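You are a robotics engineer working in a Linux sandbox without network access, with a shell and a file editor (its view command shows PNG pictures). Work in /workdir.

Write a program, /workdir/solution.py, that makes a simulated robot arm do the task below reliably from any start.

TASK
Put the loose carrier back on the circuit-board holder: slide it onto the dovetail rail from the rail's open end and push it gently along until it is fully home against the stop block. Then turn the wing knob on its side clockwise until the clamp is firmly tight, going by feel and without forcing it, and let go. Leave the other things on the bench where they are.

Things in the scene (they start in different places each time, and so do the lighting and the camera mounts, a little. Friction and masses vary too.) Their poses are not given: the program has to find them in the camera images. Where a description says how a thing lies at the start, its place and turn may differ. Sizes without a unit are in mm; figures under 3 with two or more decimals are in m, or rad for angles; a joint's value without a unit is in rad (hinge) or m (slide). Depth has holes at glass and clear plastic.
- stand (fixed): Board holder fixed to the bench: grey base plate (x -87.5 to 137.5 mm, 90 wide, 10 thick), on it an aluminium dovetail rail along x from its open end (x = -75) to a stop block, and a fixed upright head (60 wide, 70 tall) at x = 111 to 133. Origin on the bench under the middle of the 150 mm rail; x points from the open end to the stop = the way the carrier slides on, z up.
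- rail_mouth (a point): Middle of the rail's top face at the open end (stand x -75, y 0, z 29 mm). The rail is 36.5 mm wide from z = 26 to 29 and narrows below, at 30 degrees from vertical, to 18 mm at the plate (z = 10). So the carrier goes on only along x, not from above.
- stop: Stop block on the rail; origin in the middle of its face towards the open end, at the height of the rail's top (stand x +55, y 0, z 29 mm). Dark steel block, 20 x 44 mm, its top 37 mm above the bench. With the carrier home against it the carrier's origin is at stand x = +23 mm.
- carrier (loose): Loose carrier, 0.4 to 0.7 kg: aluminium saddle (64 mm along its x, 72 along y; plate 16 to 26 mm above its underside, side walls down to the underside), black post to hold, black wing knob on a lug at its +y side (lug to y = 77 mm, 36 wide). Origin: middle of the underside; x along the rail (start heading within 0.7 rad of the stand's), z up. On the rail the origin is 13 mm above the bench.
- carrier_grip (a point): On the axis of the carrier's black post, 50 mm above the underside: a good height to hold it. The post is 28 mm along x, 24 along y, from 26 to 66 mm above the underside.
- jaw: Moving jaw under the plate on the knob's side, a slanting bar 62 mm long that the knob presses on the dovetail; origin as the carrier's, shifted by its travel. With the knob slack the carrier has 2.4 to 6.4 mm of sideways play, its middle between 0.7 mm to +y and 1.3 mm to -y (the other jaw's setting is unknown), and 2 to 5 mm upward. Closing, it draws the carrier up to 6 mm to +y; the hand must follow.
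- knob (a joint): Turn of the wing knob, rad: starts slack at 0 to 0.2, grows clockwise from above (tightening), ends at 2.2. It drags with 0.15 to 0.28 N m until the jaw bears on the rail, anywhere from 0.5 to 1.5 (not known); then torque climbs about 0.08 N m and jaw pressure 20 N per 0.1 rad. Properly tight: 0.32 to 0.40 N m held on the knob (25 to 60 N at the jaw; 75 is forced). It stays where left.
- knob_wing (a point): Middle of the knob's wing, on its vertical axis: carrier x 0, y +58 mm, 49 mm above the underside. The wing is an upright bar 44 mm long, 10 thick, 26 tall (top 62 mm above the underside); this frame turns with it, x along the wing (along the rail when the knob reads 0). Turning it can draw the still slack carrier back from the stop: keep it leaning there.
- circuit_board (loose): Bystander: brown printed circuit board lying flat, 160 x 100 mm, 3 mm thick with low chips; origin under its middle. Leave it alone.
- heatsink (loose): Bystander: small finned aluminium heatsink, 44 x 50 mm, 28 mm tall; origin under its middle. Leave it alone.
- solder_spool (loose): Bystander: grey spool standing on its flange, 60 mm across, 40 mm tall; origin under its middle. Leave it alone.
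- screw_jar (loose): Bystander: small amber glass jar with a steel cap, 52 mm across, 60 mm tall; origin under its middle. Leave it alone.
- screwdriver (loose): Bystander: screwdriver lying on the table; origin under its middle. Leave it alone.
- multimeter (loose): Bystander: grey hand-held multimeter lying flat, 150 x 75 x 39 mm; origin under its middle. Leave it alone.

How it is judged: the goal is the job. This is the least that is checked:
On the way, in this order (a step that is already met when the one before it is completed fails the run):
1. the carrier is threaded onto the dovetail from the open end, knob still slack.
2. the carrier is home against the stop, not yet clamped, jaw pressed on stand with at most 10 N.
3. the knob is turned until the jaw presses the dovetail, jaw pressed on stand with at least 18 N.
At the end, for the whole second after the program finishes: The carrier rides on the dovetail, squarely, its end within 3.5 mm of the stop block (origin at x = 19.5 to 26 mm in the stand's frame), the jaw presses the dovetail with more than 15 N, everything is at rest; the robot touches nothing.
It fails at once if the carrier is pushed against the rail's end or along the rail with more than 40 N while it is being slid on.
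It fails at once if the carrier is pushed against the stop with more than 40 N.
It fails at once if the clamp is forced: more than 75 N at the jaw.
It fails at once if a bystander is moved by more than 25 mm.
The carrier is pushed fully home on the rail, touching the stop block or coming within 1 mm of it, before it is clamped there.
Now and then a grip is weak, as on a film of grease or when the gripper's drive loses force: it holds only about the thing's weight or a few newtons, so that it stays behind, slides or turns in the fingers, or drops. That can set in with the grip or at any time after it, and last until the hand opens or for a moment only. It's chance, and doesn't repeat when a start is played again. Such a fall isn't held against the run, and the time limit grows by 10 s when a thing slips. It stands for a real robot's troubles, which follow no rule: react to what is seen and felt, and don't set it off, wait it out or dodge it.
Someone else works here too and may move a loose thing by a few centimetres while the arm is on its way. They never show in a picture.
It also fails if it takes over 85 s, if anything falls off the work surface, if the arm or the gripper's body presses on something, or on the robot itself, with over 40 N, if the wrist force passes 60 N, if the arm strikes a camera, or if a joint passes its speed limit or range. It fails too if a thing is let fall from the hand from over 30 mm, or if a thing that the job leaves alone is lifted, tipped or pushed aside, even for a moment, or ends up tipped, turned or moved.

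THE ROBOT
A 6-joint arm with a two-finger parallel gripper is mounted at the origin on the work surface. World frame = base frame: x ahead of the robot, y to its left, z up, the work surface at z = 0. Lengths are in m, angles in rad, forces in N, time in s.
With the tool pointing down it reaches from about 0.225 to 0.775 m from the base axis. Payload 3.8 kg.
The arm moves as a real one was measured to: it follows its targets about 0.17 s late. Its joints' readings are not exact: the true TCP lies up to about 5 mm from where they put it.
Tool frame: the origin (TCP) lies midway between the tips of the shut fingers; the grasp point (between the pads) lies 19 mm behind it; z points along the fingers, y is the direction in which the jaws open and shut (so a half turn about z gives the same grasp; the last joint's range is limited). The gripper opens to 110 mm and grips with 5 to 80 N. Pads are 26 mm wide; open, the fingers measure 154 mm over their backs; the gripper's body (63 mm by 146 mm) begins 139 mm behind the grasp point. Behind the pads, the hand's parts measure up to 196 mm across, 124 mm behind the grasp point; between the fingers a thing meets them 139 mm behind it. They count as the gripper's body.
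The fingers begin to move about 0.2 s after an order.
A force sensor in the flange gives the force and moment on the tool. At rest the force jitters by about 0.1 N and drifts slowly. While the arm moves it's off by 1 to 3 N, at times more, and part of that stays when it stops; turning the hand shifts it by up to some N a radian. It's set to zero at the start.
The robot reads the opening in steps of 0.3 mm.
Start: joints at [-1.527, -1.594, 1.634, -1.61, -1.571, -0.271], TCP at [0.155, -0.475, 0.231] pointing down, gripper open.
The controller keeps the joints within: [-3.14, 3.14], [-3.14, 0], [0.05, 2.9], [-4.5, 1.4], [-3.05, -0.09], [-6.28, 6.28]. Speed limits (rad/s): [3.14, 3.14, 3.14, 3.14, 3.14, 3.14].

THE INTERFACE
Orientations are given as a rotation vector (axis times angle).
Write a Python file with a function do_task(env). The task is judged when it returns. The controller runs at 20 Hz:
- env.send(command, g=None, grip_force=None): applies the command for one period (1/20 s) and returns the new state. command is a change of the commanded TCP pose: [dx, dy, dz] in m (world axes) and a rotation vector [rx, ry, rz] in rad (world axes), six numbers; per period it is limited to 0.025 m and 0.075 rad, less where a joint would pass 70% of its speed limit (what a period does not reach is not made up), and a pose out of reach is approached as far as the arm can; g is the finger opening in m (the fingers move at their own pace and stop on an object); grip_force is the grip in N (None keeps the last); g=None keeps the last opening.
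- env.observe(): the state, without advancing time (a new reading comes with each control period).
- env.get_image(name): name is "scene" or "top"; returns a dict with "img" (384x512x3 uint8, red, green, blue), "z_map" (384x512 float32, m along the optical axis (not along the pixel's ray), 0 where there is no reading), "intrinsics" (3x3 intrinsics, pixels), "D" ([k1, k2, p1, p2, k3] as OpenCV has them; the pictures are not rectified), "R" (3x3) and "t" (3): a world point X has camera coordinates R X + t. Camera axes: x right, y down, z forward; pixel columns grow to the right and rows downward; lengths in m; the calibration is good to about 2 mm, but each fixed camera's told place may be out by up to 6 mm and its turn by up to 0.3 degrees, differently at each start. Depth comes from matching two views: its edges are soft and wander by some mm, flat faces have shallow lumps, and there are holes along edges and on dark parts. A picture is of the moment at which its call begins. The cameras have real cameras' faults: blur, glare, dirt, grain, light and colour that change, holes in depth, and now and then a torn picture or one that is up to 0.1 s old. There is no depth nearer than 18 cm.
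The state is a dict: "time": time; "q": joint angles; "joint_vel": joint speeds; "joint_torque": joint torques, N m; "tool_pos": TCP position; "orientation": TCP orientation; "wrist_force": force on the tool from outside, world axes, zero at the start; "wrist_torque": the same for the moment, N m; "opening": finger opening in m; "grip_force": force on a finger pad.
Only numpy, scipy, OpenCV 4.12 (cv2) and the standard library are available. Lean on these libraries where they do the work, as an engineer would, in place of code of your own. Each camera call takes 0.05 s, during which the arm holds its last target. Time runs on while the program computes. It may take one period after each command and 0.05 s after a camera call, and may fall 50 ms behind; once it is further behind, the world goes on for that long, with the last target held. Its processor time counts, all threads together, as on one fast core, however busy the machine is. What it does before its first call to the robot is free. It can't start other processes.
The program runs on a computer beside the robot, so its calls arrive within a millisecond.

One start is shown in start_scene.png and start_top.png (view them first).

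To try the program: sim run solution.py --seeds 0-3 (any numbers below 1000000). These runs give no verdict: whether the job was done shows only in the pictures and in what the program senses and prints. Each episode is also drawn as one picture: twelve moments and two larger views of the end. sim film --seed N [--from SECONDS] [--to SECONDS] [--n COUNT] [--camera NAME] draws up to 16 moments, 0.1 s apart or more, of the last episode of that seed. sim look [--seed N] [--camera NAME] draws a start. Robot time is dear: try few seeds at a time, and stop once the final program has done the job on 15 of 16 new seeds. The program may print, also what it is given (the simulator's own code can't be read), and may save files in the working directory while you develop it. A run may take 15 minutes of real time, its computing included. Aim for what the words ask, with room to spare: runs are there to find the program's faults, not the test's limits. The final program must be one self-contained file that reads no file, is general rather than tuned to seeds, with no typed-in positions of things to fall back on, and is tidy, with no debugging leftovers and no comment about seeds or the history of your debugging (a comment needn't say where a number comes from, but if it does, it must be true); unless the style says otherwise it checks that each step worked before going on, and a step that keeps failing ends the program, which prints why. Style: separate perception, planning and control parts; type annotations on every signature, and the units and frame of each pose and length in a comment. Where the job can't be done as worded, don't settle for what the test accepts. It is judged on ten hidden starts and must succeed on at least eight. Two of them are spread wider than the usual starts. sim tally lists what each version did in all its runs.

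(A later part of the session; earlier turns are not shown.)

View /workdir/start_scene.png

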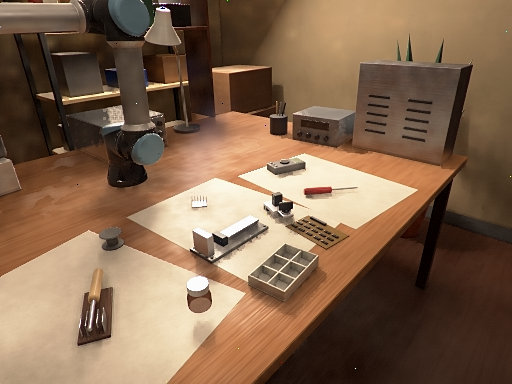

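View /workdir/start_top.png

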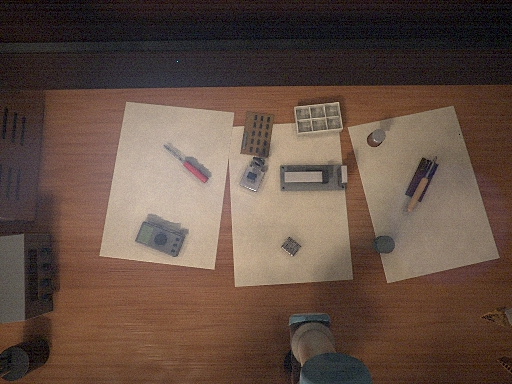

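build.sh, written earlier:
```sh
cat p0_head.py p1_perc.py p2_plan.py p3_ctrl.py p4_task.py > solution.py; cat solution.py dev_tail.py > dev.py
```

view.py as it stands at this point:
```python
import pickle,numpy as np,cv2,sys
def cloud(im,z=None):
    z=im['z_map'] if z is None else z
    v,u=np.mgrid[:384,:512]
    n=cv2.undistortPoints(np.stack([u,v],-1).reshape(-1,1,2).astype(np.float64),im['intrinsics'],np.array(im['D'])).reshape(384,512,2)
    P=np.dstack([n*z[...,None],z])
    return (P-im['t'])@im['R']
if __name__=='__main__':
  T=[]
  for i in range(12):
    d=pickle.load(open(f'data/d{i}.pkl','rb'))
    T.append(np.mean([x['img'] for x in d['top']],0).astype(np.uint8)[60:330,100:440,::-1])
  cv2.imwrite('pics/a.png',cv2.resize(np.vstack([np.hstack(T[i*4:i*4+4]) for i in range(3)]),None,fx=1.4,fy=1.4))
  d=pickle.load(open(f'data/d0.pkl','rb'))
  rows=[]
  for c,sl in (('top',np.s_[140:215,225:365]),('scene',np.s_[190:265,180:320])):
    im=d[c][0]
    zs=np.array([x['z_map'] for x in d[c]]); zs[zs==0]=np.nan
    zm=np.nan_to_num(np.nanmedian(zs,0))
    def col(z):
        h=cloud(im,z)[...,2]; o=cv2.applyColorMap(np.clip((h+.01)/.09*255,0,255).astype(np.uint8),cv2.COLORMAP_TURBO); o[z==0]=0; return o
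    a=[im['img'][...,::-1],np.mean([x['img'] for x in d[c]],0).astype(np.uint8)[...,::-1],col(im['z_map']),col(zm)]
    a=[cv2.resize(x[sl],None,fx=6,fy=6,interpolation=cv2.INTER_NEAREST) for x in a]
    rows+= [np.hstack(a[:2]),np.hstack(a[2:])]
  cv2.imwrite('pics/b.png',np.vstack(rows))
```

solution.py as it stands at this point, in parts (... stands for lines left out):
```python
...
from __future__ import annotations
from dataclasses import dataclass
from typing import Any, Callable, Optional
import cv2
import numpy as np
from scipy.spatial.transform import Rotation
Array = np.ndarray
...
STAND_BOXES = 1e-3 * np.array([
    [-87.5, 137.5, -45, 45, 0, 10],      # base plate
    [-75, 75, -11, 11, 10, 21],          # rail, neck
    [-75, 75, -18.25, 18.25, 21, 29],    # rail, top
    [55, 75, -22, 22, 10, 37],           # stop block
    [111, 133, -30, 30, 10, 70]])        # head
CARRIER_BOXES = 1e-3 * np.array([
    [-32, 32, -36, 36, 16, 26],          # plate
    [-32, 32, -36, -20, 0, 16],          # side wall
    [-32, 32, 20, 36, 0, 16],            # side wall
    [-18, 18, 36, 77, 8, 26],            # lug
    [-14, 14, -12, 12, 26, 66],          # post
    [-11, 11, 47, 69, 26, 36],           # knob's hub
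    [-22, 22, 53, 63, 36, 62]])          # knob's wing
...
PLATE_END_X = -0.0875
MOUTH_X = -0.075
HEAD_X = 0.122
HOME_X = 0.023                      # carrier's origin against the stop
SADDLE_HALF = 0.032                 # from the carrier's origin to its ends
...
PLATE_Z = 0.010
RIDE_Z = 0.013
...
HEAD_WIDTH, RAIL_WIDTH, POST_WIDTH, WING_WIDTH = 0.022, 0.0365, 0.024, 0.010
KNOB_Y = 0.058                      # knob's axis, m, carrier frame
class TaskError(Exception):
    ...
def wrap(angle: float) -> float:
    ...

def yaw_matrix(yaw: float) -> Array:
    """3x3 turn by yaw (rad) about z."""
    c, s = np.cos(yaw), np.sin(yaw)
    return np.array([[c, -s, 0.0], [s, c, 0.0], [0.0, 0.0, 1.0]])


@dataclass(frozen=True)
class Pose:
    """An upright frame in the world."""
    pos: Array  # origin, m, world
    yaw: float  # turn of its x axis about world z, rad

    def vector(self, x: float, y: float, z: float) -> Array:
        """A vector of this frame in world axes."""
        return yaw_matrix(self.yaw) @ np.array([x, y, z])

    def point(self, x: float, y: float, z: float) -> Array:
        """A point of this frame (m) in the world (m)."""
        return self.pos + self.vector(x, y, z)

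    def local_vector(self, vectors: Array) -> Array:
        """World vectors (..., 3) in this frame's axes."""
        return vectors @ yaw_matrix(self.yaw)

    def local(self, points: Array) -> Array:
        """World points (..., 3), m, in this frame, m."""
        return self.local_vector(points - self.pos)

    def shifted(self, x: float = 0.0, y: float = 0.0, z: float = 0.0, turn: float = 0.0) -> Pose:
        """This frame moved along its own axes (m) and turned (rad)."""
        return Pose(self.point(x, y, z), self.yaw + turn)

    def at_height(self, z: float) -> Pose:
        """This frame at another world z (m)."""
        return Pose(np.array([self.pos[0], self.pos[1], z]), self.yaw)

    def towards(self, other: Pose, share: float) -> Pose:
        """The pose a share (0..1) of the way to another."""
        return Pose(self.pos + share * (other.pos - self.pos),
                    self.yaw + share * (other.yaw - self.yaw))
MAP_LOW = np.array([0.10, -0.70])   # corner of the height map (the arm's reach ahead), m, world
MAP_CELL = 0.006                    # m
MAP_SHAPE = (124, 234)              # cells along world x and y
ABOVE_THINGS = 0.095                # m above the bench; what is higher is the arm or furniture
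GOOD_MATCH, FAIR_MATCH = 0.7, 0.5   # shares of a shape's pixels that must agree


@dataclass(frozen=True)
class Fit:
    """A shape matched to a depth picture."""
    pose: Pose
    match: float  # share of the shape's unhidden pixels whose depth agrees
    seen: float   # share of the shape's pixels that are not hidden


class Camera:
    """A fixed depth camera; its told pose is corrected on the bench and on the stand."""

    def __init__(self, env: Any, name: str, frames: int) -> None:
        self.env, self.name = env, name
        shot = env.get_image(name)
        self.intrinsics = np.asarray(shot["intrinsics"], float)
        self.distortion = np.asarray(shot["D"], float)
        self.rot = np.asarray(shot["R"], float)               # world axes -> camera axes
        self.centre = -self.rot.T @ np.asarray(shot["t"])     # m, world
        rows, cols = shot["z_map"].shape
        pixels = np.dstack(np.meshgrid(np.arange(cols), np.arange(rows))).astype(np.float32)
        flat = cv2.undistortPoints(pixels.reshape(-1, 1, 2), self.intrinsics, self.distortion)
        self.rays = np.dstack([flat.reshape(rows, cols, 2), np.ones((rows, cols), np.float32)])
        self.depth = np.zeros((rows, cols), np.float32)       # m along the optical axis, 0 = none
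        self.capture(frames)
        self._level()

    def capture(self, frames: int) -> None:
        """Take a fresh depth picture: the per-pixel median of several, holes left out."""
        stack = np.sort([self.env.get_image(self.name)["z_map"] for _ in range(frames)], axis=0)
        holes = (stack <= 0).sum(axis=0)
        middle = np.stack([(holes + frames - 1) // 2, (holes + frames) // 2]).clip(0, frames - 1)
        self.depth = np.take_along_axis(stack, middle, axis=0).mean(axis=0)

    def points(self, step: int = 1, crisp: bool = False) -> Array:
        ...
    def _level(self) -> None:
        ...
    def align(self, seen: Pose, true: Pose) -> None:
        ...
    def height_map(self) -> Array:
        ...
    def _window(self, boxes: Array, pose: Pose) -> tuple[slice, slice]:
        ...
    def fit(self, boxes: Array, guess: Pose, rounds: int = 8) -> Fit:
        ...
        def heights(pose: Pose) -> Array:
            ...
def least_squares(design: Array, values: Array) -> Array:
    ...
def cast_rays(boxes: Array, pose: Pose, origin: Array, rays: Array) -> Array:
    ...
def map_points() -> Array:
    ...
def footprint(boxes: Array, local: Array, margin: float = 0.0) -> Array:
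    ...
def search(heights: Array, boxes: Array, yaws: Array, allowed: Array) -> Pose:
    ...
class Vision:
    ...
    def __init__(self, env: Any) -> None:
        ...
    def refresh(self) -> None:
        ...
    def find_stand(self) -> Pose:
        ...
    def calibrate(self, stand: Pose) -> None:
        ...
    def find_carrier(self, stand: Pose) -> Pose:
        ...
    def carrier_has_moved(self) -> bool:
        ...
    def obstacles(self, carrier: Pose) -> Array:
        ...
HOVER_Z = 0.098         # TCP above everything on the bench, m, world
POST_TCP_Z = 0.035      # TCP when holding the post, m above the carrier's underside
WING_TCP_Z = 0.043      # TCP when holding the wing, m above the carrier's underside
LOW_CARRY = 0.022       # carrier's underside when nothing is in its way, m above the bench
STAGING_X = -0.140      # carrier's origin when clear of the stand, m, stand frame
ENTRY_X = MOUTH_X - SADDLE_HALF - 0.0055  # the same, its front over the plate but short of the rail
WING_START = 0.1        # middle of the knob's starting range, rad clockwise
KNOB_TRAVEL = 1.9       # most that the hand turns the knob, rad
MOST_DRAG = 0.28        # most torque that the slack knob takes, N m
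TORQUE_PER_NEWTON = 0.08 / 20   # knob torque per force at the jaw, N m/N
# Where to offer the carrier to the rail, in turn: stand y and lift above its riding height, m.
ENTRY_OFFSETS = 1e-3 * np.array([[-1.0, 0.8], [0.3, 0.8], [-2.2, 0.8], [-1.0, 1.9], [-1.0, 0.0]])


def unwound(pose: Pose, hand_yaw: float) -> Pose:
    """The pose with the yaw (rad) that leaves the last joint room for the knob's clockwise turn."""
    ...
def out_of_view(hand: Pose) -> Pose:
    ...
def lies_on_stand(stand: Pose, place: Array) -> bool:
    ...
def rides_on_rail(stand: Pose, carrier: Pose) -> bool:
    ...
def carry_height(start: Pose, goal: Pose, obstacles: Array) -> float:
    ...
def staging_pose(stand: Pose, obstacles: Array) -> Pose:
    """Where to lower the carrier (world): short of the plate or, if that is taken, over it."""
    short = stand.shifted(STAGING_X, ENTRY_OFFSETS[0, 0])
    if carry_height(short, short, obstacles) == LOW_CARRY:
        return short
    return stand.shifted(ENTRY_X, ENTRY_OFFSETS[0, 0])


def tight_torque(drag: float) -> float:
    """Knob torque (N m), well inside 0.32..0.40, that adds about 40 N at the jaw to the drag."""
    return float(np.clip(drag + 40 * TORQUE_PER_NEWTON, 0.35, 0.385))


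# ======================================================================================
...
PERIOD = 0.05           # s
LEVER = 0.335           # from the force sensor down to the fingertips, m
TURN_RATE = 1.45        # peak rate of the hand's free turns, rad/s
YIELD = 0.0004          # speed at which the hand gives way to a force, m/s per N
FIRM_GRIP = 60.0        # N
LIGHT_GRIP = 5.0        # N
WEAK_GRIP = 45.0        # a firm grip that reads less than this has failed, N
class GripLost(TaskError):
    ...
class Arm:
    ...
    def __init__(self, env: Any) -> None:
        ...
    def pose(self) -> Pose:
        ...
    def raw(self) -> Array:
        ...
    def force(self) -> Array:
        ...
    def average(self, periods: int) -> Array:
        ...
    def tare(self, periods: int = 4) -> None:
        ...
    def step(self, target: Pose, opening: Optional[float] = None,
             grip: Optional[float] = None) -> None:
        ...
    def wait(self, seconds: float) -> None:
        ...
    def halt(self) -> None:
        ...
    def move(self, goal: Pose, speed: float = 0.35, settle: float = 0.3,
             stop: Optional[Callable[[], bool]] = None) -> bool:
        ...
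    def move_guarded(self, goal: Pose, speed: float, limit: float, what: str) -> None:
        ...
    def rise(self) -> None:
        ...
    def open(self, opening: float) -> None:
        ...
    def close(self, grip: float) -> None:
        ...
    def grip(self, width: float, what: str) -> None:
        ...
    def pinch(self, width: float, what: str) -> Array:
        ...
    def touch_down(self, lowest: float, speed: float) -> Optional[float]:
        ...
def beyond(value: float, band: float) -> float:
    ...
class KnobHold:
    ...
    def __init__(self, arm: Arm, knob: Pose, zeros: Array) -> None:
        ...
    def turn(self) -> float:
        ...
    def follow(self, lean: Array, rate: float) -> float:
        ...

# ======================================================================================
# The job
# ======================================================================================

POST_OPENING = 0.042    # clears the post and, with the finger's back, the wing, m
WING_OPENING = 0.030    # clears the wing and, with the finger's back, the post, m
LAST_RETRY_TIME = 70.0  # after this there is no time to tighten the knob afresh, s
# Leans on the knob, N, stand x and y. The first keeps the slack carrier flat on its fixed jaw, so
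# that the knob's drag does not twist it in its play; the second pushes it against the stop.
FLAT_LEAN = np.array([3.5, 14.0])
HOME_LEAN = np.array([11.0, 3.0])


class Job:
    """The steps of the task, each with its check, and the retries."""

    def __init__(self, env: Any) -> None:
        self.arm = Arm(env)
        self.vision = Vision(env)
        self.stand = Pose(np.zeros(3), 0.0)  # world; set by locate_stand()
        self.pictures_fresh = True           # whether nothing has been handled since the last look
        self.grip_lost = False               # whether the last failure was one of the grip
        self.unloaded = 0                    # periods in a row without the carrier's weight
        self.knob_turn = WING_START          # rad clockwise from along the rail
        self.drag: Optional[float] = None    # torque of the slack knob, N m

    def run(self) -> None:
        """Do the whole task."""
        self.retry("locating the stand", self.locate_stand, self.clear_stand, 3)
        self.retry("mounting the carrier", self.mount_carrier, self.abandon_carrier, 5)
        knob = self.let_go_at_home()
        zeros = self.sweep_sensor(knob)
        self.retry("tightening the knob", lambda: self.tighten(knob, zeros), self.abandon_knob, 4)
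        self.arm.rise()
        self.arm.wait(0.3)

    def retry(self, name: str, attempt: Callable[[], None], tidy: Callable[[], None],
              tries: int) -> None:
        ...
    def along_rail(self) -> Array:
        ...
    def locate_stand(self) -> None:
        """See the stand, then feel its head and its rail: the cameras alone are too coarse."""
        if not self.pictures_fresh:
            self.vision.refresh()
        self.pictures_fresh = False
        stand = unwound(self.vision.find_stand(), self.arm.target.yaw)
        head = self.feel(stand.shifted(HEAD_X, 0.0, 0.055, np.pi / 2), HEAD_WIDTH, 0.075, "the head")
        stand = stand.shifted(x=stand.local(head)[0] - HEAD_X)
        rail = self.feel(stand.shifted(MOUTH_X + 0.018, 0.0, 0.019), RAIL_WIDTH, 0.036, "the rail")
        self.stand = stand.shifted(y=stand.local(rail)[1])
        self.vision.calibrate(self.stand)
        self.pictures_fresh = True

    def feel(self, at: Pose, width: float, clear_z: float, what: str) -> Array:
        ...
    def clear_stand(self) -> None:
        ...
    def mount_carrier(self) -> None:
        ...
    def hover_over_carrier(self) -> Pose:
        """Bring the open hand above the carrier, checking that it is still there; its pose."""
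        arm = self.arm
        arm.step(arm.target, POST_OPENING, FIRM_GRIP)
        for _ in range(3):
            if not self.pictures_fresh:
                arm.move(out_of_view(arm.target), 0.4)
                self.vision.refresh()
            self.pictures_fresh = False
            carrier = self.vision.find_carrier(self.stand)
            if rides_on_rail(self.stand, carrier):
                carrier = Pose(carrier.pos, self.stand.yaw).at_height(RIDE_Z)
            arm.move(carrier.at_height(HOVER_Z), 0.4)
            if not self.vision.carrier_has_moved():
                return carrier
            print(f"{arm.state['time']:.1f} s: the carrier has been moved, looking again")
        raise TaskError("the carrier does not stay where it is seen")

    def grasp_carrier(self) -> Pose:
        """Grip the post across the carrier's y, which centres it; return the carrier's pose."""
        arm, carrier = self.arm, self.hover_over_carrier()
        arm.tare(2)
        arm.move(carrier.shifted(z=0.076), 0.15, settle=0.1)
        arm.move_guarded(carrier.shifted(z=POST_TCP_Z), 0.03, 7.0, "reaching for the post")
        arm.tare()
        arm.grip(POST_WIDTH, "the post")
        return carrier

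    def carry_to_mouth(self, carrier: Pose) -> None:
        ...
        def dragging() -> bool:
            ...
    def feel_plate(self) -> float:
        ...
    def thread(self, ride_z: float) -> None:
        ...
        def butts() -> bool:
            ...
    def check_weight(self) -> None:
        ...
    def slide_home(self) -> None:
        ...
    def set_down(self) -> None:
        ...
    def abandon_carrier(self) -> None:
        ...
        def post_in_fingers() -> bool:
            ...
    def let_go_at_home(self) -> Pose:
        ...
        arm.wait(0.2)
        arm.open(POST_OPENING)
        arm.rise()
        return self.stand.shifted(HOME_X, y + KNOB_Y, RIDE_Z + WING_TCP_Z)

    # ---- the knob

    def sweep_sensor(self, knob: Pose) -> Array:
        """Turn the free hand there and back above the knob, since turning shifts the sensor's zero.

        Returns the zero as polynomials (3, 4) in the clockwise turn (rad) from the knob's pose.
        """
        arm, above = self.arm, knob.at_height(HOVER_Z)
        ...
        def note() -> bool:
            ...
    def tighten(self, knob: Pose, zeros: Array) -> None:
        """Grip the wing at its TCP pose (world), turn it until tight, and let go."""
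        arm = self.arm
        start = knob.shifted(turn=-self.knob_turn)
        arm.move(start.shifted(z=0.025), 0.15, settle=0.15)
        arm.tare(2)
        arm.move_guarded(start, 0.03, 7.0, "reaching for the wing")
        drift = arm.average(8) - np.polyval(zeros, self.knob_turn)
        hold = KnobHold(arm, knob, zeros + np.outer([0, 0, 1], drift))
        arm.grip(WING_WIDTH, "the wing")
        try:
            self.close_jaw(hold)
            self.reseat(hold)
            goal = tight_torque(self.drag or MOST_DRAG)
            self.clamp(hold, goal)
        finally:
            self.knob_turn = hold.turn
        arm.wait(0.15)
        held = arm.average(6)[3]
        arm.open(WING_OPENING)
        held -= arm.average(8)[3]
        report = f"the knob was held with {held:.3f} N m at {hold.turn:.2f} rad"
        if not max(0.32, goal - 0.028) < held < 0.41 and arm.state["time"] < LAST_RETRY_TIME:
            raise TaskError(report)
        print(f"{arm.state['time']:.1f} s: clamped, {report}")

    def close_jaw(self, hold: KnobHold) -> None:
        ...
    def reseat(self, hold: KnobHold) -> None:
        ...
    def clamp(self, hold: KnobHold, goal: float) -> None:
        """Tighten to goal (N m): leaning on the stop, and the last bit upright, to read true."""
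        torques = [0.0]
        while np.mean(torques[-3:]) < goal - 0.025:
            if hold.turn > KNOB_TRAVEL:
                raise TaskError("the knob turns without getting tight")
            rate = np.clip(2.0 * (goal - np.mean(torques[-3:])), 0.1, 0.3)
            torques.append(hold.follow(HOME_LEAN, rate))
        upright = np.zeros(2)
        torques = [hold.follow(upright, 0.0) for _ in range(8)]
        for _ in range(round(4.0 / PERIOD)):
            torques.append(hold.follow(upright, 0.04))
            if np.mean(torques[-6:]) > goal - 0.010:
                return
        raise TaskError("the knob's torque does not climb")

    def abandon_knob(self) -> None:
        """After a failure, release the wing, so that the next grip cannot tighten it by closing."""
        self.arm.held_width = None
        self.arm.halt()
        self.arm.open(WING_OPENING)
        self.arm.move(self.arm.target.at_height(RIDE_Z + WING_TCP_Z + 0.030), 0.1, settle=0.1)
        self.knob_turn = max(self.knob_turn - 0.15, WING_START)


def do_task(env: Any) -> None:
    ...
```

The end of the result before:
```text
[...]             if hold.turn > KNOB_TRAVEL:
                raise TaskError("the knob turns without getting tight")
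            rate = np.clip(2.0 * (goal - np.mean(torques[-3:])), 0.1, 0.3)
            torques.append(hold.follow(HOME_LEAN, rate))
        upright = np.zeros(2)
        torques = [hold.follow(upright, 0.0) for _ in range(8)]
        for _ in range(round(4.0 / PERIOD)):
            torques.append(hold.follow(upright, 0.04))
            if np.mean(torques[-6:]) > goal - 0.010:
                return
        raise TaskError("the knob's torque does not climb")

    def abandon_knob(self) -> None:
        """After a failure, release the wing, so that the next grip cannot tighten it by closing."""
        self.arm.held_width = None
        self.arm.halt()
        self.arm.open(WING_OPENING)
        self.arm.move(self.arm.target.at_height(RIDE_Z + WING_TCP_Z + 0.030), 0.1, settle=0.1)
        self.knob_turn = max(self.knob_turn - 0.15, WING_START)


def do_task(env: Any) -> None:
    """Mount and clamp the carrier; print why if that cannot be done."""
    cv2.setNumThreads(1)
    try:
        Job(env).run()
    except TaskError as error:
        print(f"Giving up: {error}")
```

```bash
cd /workdir; python3 - <<'E'
def sub(s,a,b):
    assert s.count(a)==1,a
    return s.replace(a,b)
s=open('p2_plan.py').read()
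s=sub(s,"0.35, 0.385)","0.35, 0.38)")
s=sub(s,'"""Knob torque (N m), well inside 0.32..0.40, that adds about 40 N at the jaw to the drag."""','"""Knob torque (N m) for 40 N at the jaw over a drag (N m), kept well inside 0.32..0.40."""')
open('p2_plan.py','w').write(s)
s=open('p4_task.py').read()
s=sub(s,"goal - 0.028","goal - 0.025")
s=sub(s,'''        head = self.feel(stand.shifted(HEAD_X, 0.0, 0.055, np.pi / 2), HEAD_WIDTH, 0.075, "the head")
''','''        across_head = stand.shifted(HEAD_X, 0.0, 0.055, np.pi / 2)
        head = self.feel(across_head, HEAD_WIDTH, 0.075, "the head")
''')
s=sub(s,'''        rail = self.feel(stand.shifted(MOUTH_X + 0.018, 0.0, 0.019), RAIL_WIDTH, 0.036, "the rail")
''','''        across_rail = stand.shifted(MOUTH_X + 0.018, 0.0, 0.019)
        rail = self.feel(across_rail, RAIL_WIDTH, 0.036, "the rail")
''')
s=sub(s,"checking that it is still there; its pose.","check it is still there; its pose (world).")
s=sub(s,"centres it; return the carrier's pose.","centres it; return its pose (world).")
open('p4_task.py','w').write(s)
E
sh build.sh; awk 'length>100{print FILENAME": "FNR}' solution.py; sim run solution.py --seeds 100-107
```

```text
seed 100: ran (47.95 s, 0.85 s of it while the program computed)
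  peaks (forces smoothed over 0.04 s; joint_speed as a share of its limit): {'wrist_N': 16.07, 'joint_speed': 0.56}
  printed:
    46.1 s: clamped, the knob was held with 0.361 N m at 1.36 rad
seed 101: ran (59.65 s, 0.8 s of it while the program computed)
  peaks (forces smoothed over 0.04 s; joint_speed as a share of its limit): {'wrist_N': 15.22, 'joint_speed': 0.53}
  printed:
    46.5 s, tightening the knob: the knob was held with 0.321 N m at 0.75 rad
    57.8 s: clamped, the knob was held with 0.398 N m at 1.34 rad
seed 102: ran (60.52 s, 1.77 s of it while the program computed)
  peaks (forces smoothed over 0.04 s; joint_speed as a share of its limit): {'wrist_N': 16.07, 'joint_speed': 0.55}; upsets: ['carrier was moved 26 mm at 7.4 s']
  printed:
    12.9 s: the carrier has been moved, looking again
    20.4 s, mounting the carrier: the grip on the post is weak
    58.7 s: clamped, the knob was held with 0.368 N m at 1.34 rad
seed 103: ran (53.88 s, 1.23 s of it while the program computed)
  peaks (forces smoothed over 0.04 s; joint_speed as a share of its limit): {'wrist_N': 15.05, 'joint_speed': 0.53}; upsets: ['carrier was moved 18 mm at 12.1 s']
  printed:
    13.1 s: the carrier has been moved, looking again
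    52.0 s: clamped, the knob was held with 0.364 N m at 1.13 rad
seed 104: ran (54.28 s, 1.23 s of it while the program computed)
  peaks (forces smoothed over 0.04 s; joint_speed as a share of its limit): {'wrist_N': 15.67, 'joint_speed': 0.55}
  printed:
    15.5 s, mounting the carrier: the grip on the post is weak
    52.4 s: clamped, the knob was held with 0.401 N m at 0.88 rad
seed 105: ran (75.47 s, 0.92 s of it while the program computed)
  peaks (forces smoothed over 0.04 s; joint_speed as a share of its limit): {'wrist_N': 15.68, 'joint_speed': 0.56}; upsets: ['carrier was moved 29 mm at 11.8 s']
  printed:
    12.6 s: the carrier has been moved, looking again
    49.1 s, tightening the knob: the knob was held with 0.334 N m at 1.22 rad
    57.0 s, tightening the knob: the knob was held with 0.344 N m at 1.23 rad
    66.0 s, tightening the knob: the knob was held with 0.418 N m at 1.34 rad
    73.6 s: clamped, the knob was held with 0.385 N m at 1.29 rad
seed 106: ran (47.5 s, 0.65 s of it while the program computed)
  peaks (forces smoothed over 0.04 s; joint_speed as a share of its limit): {'wrist_N': 16.13, 'joint_speed': 0.54}
  printed:
    45.6 s: clamped, the knob was held with 0.380 N m at 1.51 rad
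seed 107: ran (73.71 s, 0.71 s of it while the program computed)
  peaks (forces smoothed over 0.04 s; joint_speed as a share of its limit): {'wrist_N': 15.54, 'joint_speed': 0.55}
  printed:
    46.3 s, tightening the knob: the knob was held with 0.297 N m at 0.67 rad
    55.4 s, tightening the knob: the knob was held with 0.350 N m at 0.78 rad
    63.9 s, tightening the knob: the knob was held with 0.345 N m at 0.77 rad
    71.9 s: clamped, the knob was held with 0.375 N m at 0.75 rad
seed 100 drawn, picture: /workdir/pics/film_46_100.png
seed 101 drawn, picture: /workdir/pics/film_46_101.png
seed 102 drawn, picture: /workdir/pics/film_46_102.png
seed 103 drawn, picture: /workdir/pics/film_46_103.png
seed 104 drawn, picture: /workdir/pics/film_46_104.png
seed 105 drawn, picture: /workdir/pics/film_46_105.png
seed 106 drawn, picture: /workdir/pics/film_46_106.png
seed 107 drawn, picture: /workdir/pics/film_46_107.png
8 run
```

```bash
cd /workdir; rm logs/*; sim run dev.py --seeds 101,107,105 | grep -v drawn
cat > plot.py <<'E'
import pickle,sys,numpy as np,cv2
from solution import Pose
ims=[]
for f in sys.argv[1:]:
    log,p,y=pickle.load(open(f,'rb')); im=np.full((520,1800,3),255,np.uint8)
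    L=[l for l in log if l['tag'] in('sweep_sensor','tighten','close_jaw','reseat','clamp','abandon_knob')]
    z=np.mean([l['wrist_torque'][2] for l in L[:20]]); t0=L[0]['time']
    col={'sweep_sensor':(200,0,0),'tighten':(0,0,0),'close_jaw':(0,150,0),'reseat':(0,150,220),'clamp':(0,0,255),'abandon_knob':(150,150,150)}
    for v in np.arange(-.2,.61,.1): cv2.line(im,(0,int(380-v*600)),(1800,int(380-v*600)),(220,220,220)); cv2.putText(im,f'{v:.1f}',(0,int(380-v*600)),0,.4,0)
    for a in np.arange(0,2,.2): cv2.line(im,(int(30+a*380),0),(int(30+a*380),520),(220,220,220))
    for l in L:
        v=int(380-(l['wrist_torque'][2]-z)*600)
        cv2.circle(im,(int(30+(y-l['yaw'])*380),v),2,col[l['tag']],-1); cv2.circle(im,(int(800+(l['time']-t0)*28),v),2,col[l['tag']],-1)
    cv2.putText(im,f,(300,20),0,.6,0); ims.append(im)
cv2.imwrite('pics/a.png',np.vstack(ims))
E
python3 plot.py logs/*
```

View /workdir/pics/a.png

```text
seed 101: ran (64.81 s, 0.76 s of it while the program computed)
  peaks (forces smoothed over 0.04 s; joint_speed as a share of its limit): {'wrist_N': 15.33, 'joint_speed': 0.53}
  printed:
    46.6 s, tightening the knob: the knob was held with 0.323 N m at 0.89 rad
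    57.6 s: clamped, the knob was held with 0.367 N m at 1.32 rad
    done at 58.1
    post x 22.342398033515295
    logs/569_-173.pkl
seed 107: ran (62.14 s, 0.69 s of it while the program computed)
  peaks (forces smoothed over 0.04 s; joint_speed as a share of its limit): {'wrist_N': 15.86, 'joint_speed': 0.55}
  printed:
    46.2 s, tightening the knob: the knob was held with 0.304 N m at 0.66 rad
    55.2 s: clamped, the knob was held with 0.385 N m at 0.82 rad
    done at 55.8
    post x 22.44062729235042
    logs/467_-26.pkl
seed 105: ran (56.0 s, 0.95 s of it while the program computed)
  peaks (forces smoothed over 0.04 s; joint_speed as a share of its limit): {'wrist_N': 15.73, 'joint_speed': 0.56}; upsets: ['carrier was moved 29 mm at 11.8 s']
  printed:
    12.6 s: the carrier has been moved, looking again
    48.8 s: clamped, the knob was held with 0.361 N m at 1.21 rad
    done at 49.4
    post x 22.422175268719865
    logs/495_-4.pkl
3 run
```

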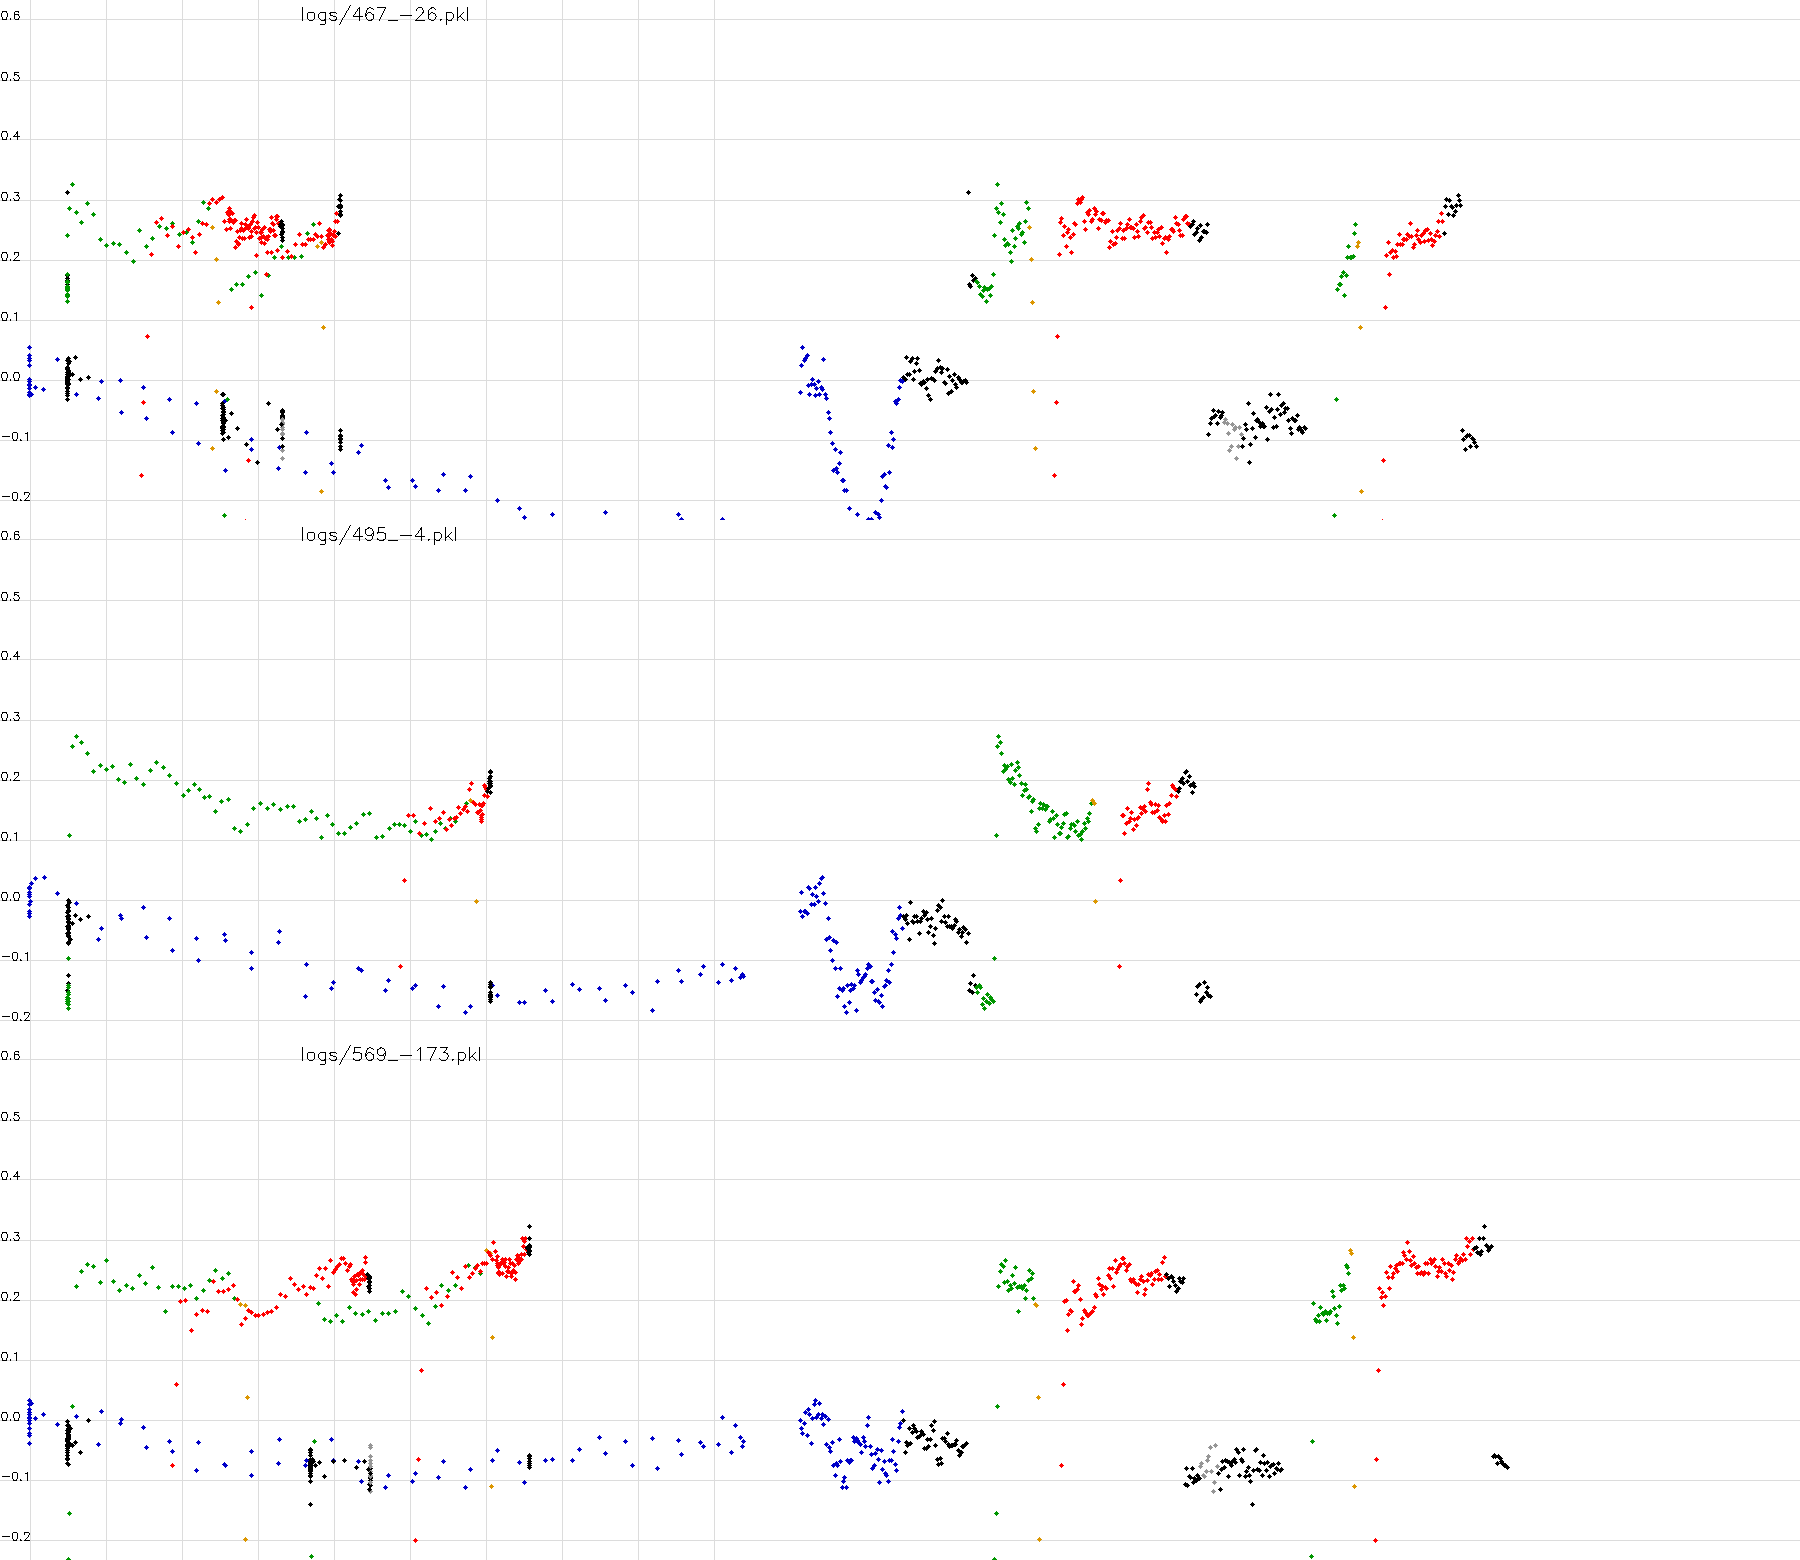

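```bash
cd /workdir; python3 - <<'E'
def sub(s,a,b):
    assert s.count(a)==1,a
    return s.replace(a,b)
s=open('p4_task.py').read()
i=s.index("        try:\n            self.close_jaw"); j=s.index("    def abandon_knob")
s=s[:i]+'''        try:
            hold.turn_to(max(hold.turn - 0.45, WING_START), FLAT_LEAN, 0.6)  # slack again, on a retry
            bite = self.close_jaw(hold)
            self.reseat(hold, bite)
            self.trim_torque(hold, bite)
        finally:
            self.knob_turn = hold.turn

    def close_jaw(self, hold: KnobHold) -> Bite:
        """Turn until the torque has clearly climbed over the slack knob's drag."""
        for _ in range(12):
            hold.follow(FLAT_LEAN, 0.0)
        turns, torques, rate = [], [], 0.35
        while hold.turn < KNOB_TRAVEL:
            turns.append(hold.turn)
            torques.append(hold.follow(FLAT_LEAN, rate))
            bite = latest_bite(np.array(turns), np.array(torques))
            rise = bite.torque - bite.drag
            if rise > 0.10 or bite.torque > 0.41:
                return bite
            rate = float(np.interp(rise, [0.03, 0.06], [0.35, 0.14]))
        raise TaskError("the knob turns without getting tight")

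    def reseat(self, hold: KnobHold, bite: Bite) -> None:
        """Ease the jaw, push the carrier home, since closing draws it back, and close again."""
        hold.turn_to(bite.turn - 0.22, HOME_LEAN, 0.5)
        for _ in range(6):
            hold.follow(HOME_LEAN, 0.0)
        hold.turn_to(bite.tight_turn - 0.04, HOME_LEAN, 0.35)
        for _ in range(8):
            hold.follow(NO_LEAN, 0.0)

    def trim_torque(self, hold: KnobHold, bite: Bite) -> None:
        """Finish the turn and let go, which shows the true torque; correct it if it is off."""
        arm, turn = self.arm, bite.tight_turn
        for corrections_left in (3, 2, 1, 0):
            hold.turn_to(turn, NO_LEAN, 0.15)
            arm.wait(0.2)
            held = arm.average(8)[3]
            arm.open(WING_OPENING)
            held -= arm.average(10)[3]
            report = f"the knob was held with {held:.3f} N m at {turn:.2f} rad"
            if max(0.33, bite.tight_torque - 0.025) < held < 0.405:
                print(f"{arm.state['time']:.1f} s: clamped, {report}")
                return
            if held < 0.2 or not corrections_left:
                raise TaskError(report)
            print(f"{arm.state['time']:.1f} s: {report}, correcting")
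            arm.grip(WING_WIDTH, "the wing")
            turn += min((bite.tight_torque - held) / TORQUE_PER_RAD, 0.1)
            if turn < hold.turn:  # the torque only shows when the knob was last turned clockwise
                hold.turn_to(turn - 0.12, NO_LEAN, 0.5)

'''+s[j:]
s=sub(s,"LAST_RETRY_TIME = 70.0  # after this there is no time to tighten the knob afresh, s\n","")
s=sub(s,"HOME_LEAN = np.array([11.0, 3.0])\n","HOME_LEAN = np.array([11.0, 3.0])\nNO_LEAN = np.zeros(2)\n")
s=sub(s,"        self.drag: Optional[float] = None    # torque of the slack knob, N m\n","")
s=sub(s,"0.6)  # slack again, on a retry","0.6)  # slackens, on a retry")
open('p4_task.py','w').write(s)

s=open('p3_ctrl.py').read()
s=s.rstrip('\n')+'''

    def turn_to(self, turn: float, lean: Array, rate: float) -> None:
        """Bring the commanded turn to a value (rad) at a rate (rad/s), leaning as in follow()."""
        way = turn - (self.knob.yaw - self.arm.target.yaw)
        periods = round(abs(way) / rate / PERIOD)
        for _ in range(periods):
            self.follow(lean, way / periods / PERIOD)


'''
open('p3_ctrl.py','w').write(s)

s=open('p2_plan.py').read()
s=s[:s.index("def tight_torque")]+'''@dataclass(frozen=True)
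class Bite:
    """A point on the knob's torque curve, and the end of the turn that follows from it."""
    turn: float    # rad clockwise
    torque: float  # N m at that turn
    drag: float    # N m before the jaw bore

    @property
    def tight_torque(self) -> float:
        """Torque (N m) for 40 N at the jaw, kept well inside 0.32..0.40 N m."""
        return float(np.clip(self.drag + 40 * TORQUE_PER_NEWTON, 0.35, 0.38))

    @property
    def tight_turn(self) -> float:
        """Turn (rad) at which that torque is expected."""
        more = (self.tight_torque - self.torque) / TORQUE_PER_RAD
        return self.turn + float(np.clip(more + 0.02, 0.02, 0.15))


def latest_bite(turns: Array, torques: Array) -> Bite:
    """The newest torque (N m) against turn (rad), with the level a little earlier as the drag."""
    behind = turns[-1] - turns
    earlier = (behind > 0.2) & (behind < 0.7) & (turns > turns[0] + 0.05)
    drag = np.median(torques[earlier]) if earlier.sum() >= 3 else MOST_DRAG
    return Bite(float(turns[-5:].mean()), float(torques[-5:].mean()), float(drag))


'''
s=sub(s,"TORQUE_PER_NEWTON = 0.08","TORQUE_PER_RAD = 0.7    # climb of the torque with the hand's turn once the jaw bears, N m/rad\nTORQUE_PER_NEWTON = 0.08")
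open('p2_plan.py','w').write(s)
E
sed -i "s/'clamp'/'trim_torque'/g" plot.py summ.py; sh build.sh; awk 'length>100{print FILENAME": "FNR}' solution.py; rm logs/*; sim run dev.py --seeds 101,107,105,6 | grep -v drawn; python3 plot.py logs/*
```

View /workdir/pics/a.png

```text
seed 101: ran (55.95 s, 0.6 s of it while the program computed)
  peaks (forces smoothed over 0.04 s; joint_speed as a share of its limit): {'wrist_N': 16.25, 'joint_speed': 0.53}
  printed:
    46.4 s: the knob was held with 0.349 N m at 1.29 rad, correcting
    48.6 s: clamped, the knob was held with 0.378 N m at 1.33 rad
    done at 49.2
    post x 22.397943374138464
    logs/569_-173.pkl
seed 107: ran (67.13 s, 0.93 s of it while the program computed)
  peaks (forces smoothed over 0.04 s; joint_speed as a share of its limit): {'wrist_N': 20.51, 'joint_speed': 0.55}
  printed:
    21.0 s, mounting the carrier: the carrier does not meet the base plate where it should
    57.6 s: the knob was held with 0.322 N m at 0.79 rad, correcting
    60.2 s: clamped, the knob was held with 0.379 N m at 0.88 rad
    done at 60.7
    post x 22.46295844741878
    logs/467_-26.pkl
seed 105: ran (61.16 s, 1.16 s of it while the program computed)
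  peaks (forces smoothed over 0.04 s; joint_speed as a share of its limit): {'wrist_N': 16.73, 'joint_speed': 0.56}; upsets: ['carrier was moved 29 mm at 11.8 s']
  printed:
    12.6 s: the carrier has been moved, looking again
    48.4 s: the knob was held with 0.343 N m at 1.28 rad, correcting
    50.8 s: the knob was held with 0.415 N m at 1.33 rad, correcting
    53.9 s: clamped, the knob was held with 0.375 N m at 1.28 rad
    done at 54.5
    post x 22.404320197321773
    logs/495_-4.pkl
seed 6: ran (55.16 s, 0.81 s of it while the program computed)
  peaks (forces smoothed over 0.04 s; joint_speed as a share of its limit): {'wrist_N': 15.97, 'joint_speed': 0.56}
  printed:
    45.5 s: the knob was held with 0.353 N m at 1.41 rad, correcting
    47.8 s: clamped, the knob was held with 0.401 N m at 1.45 rad
    done at 48.3
    post x 22.334641997981645
    logs/499_15.pkl
4 run
```

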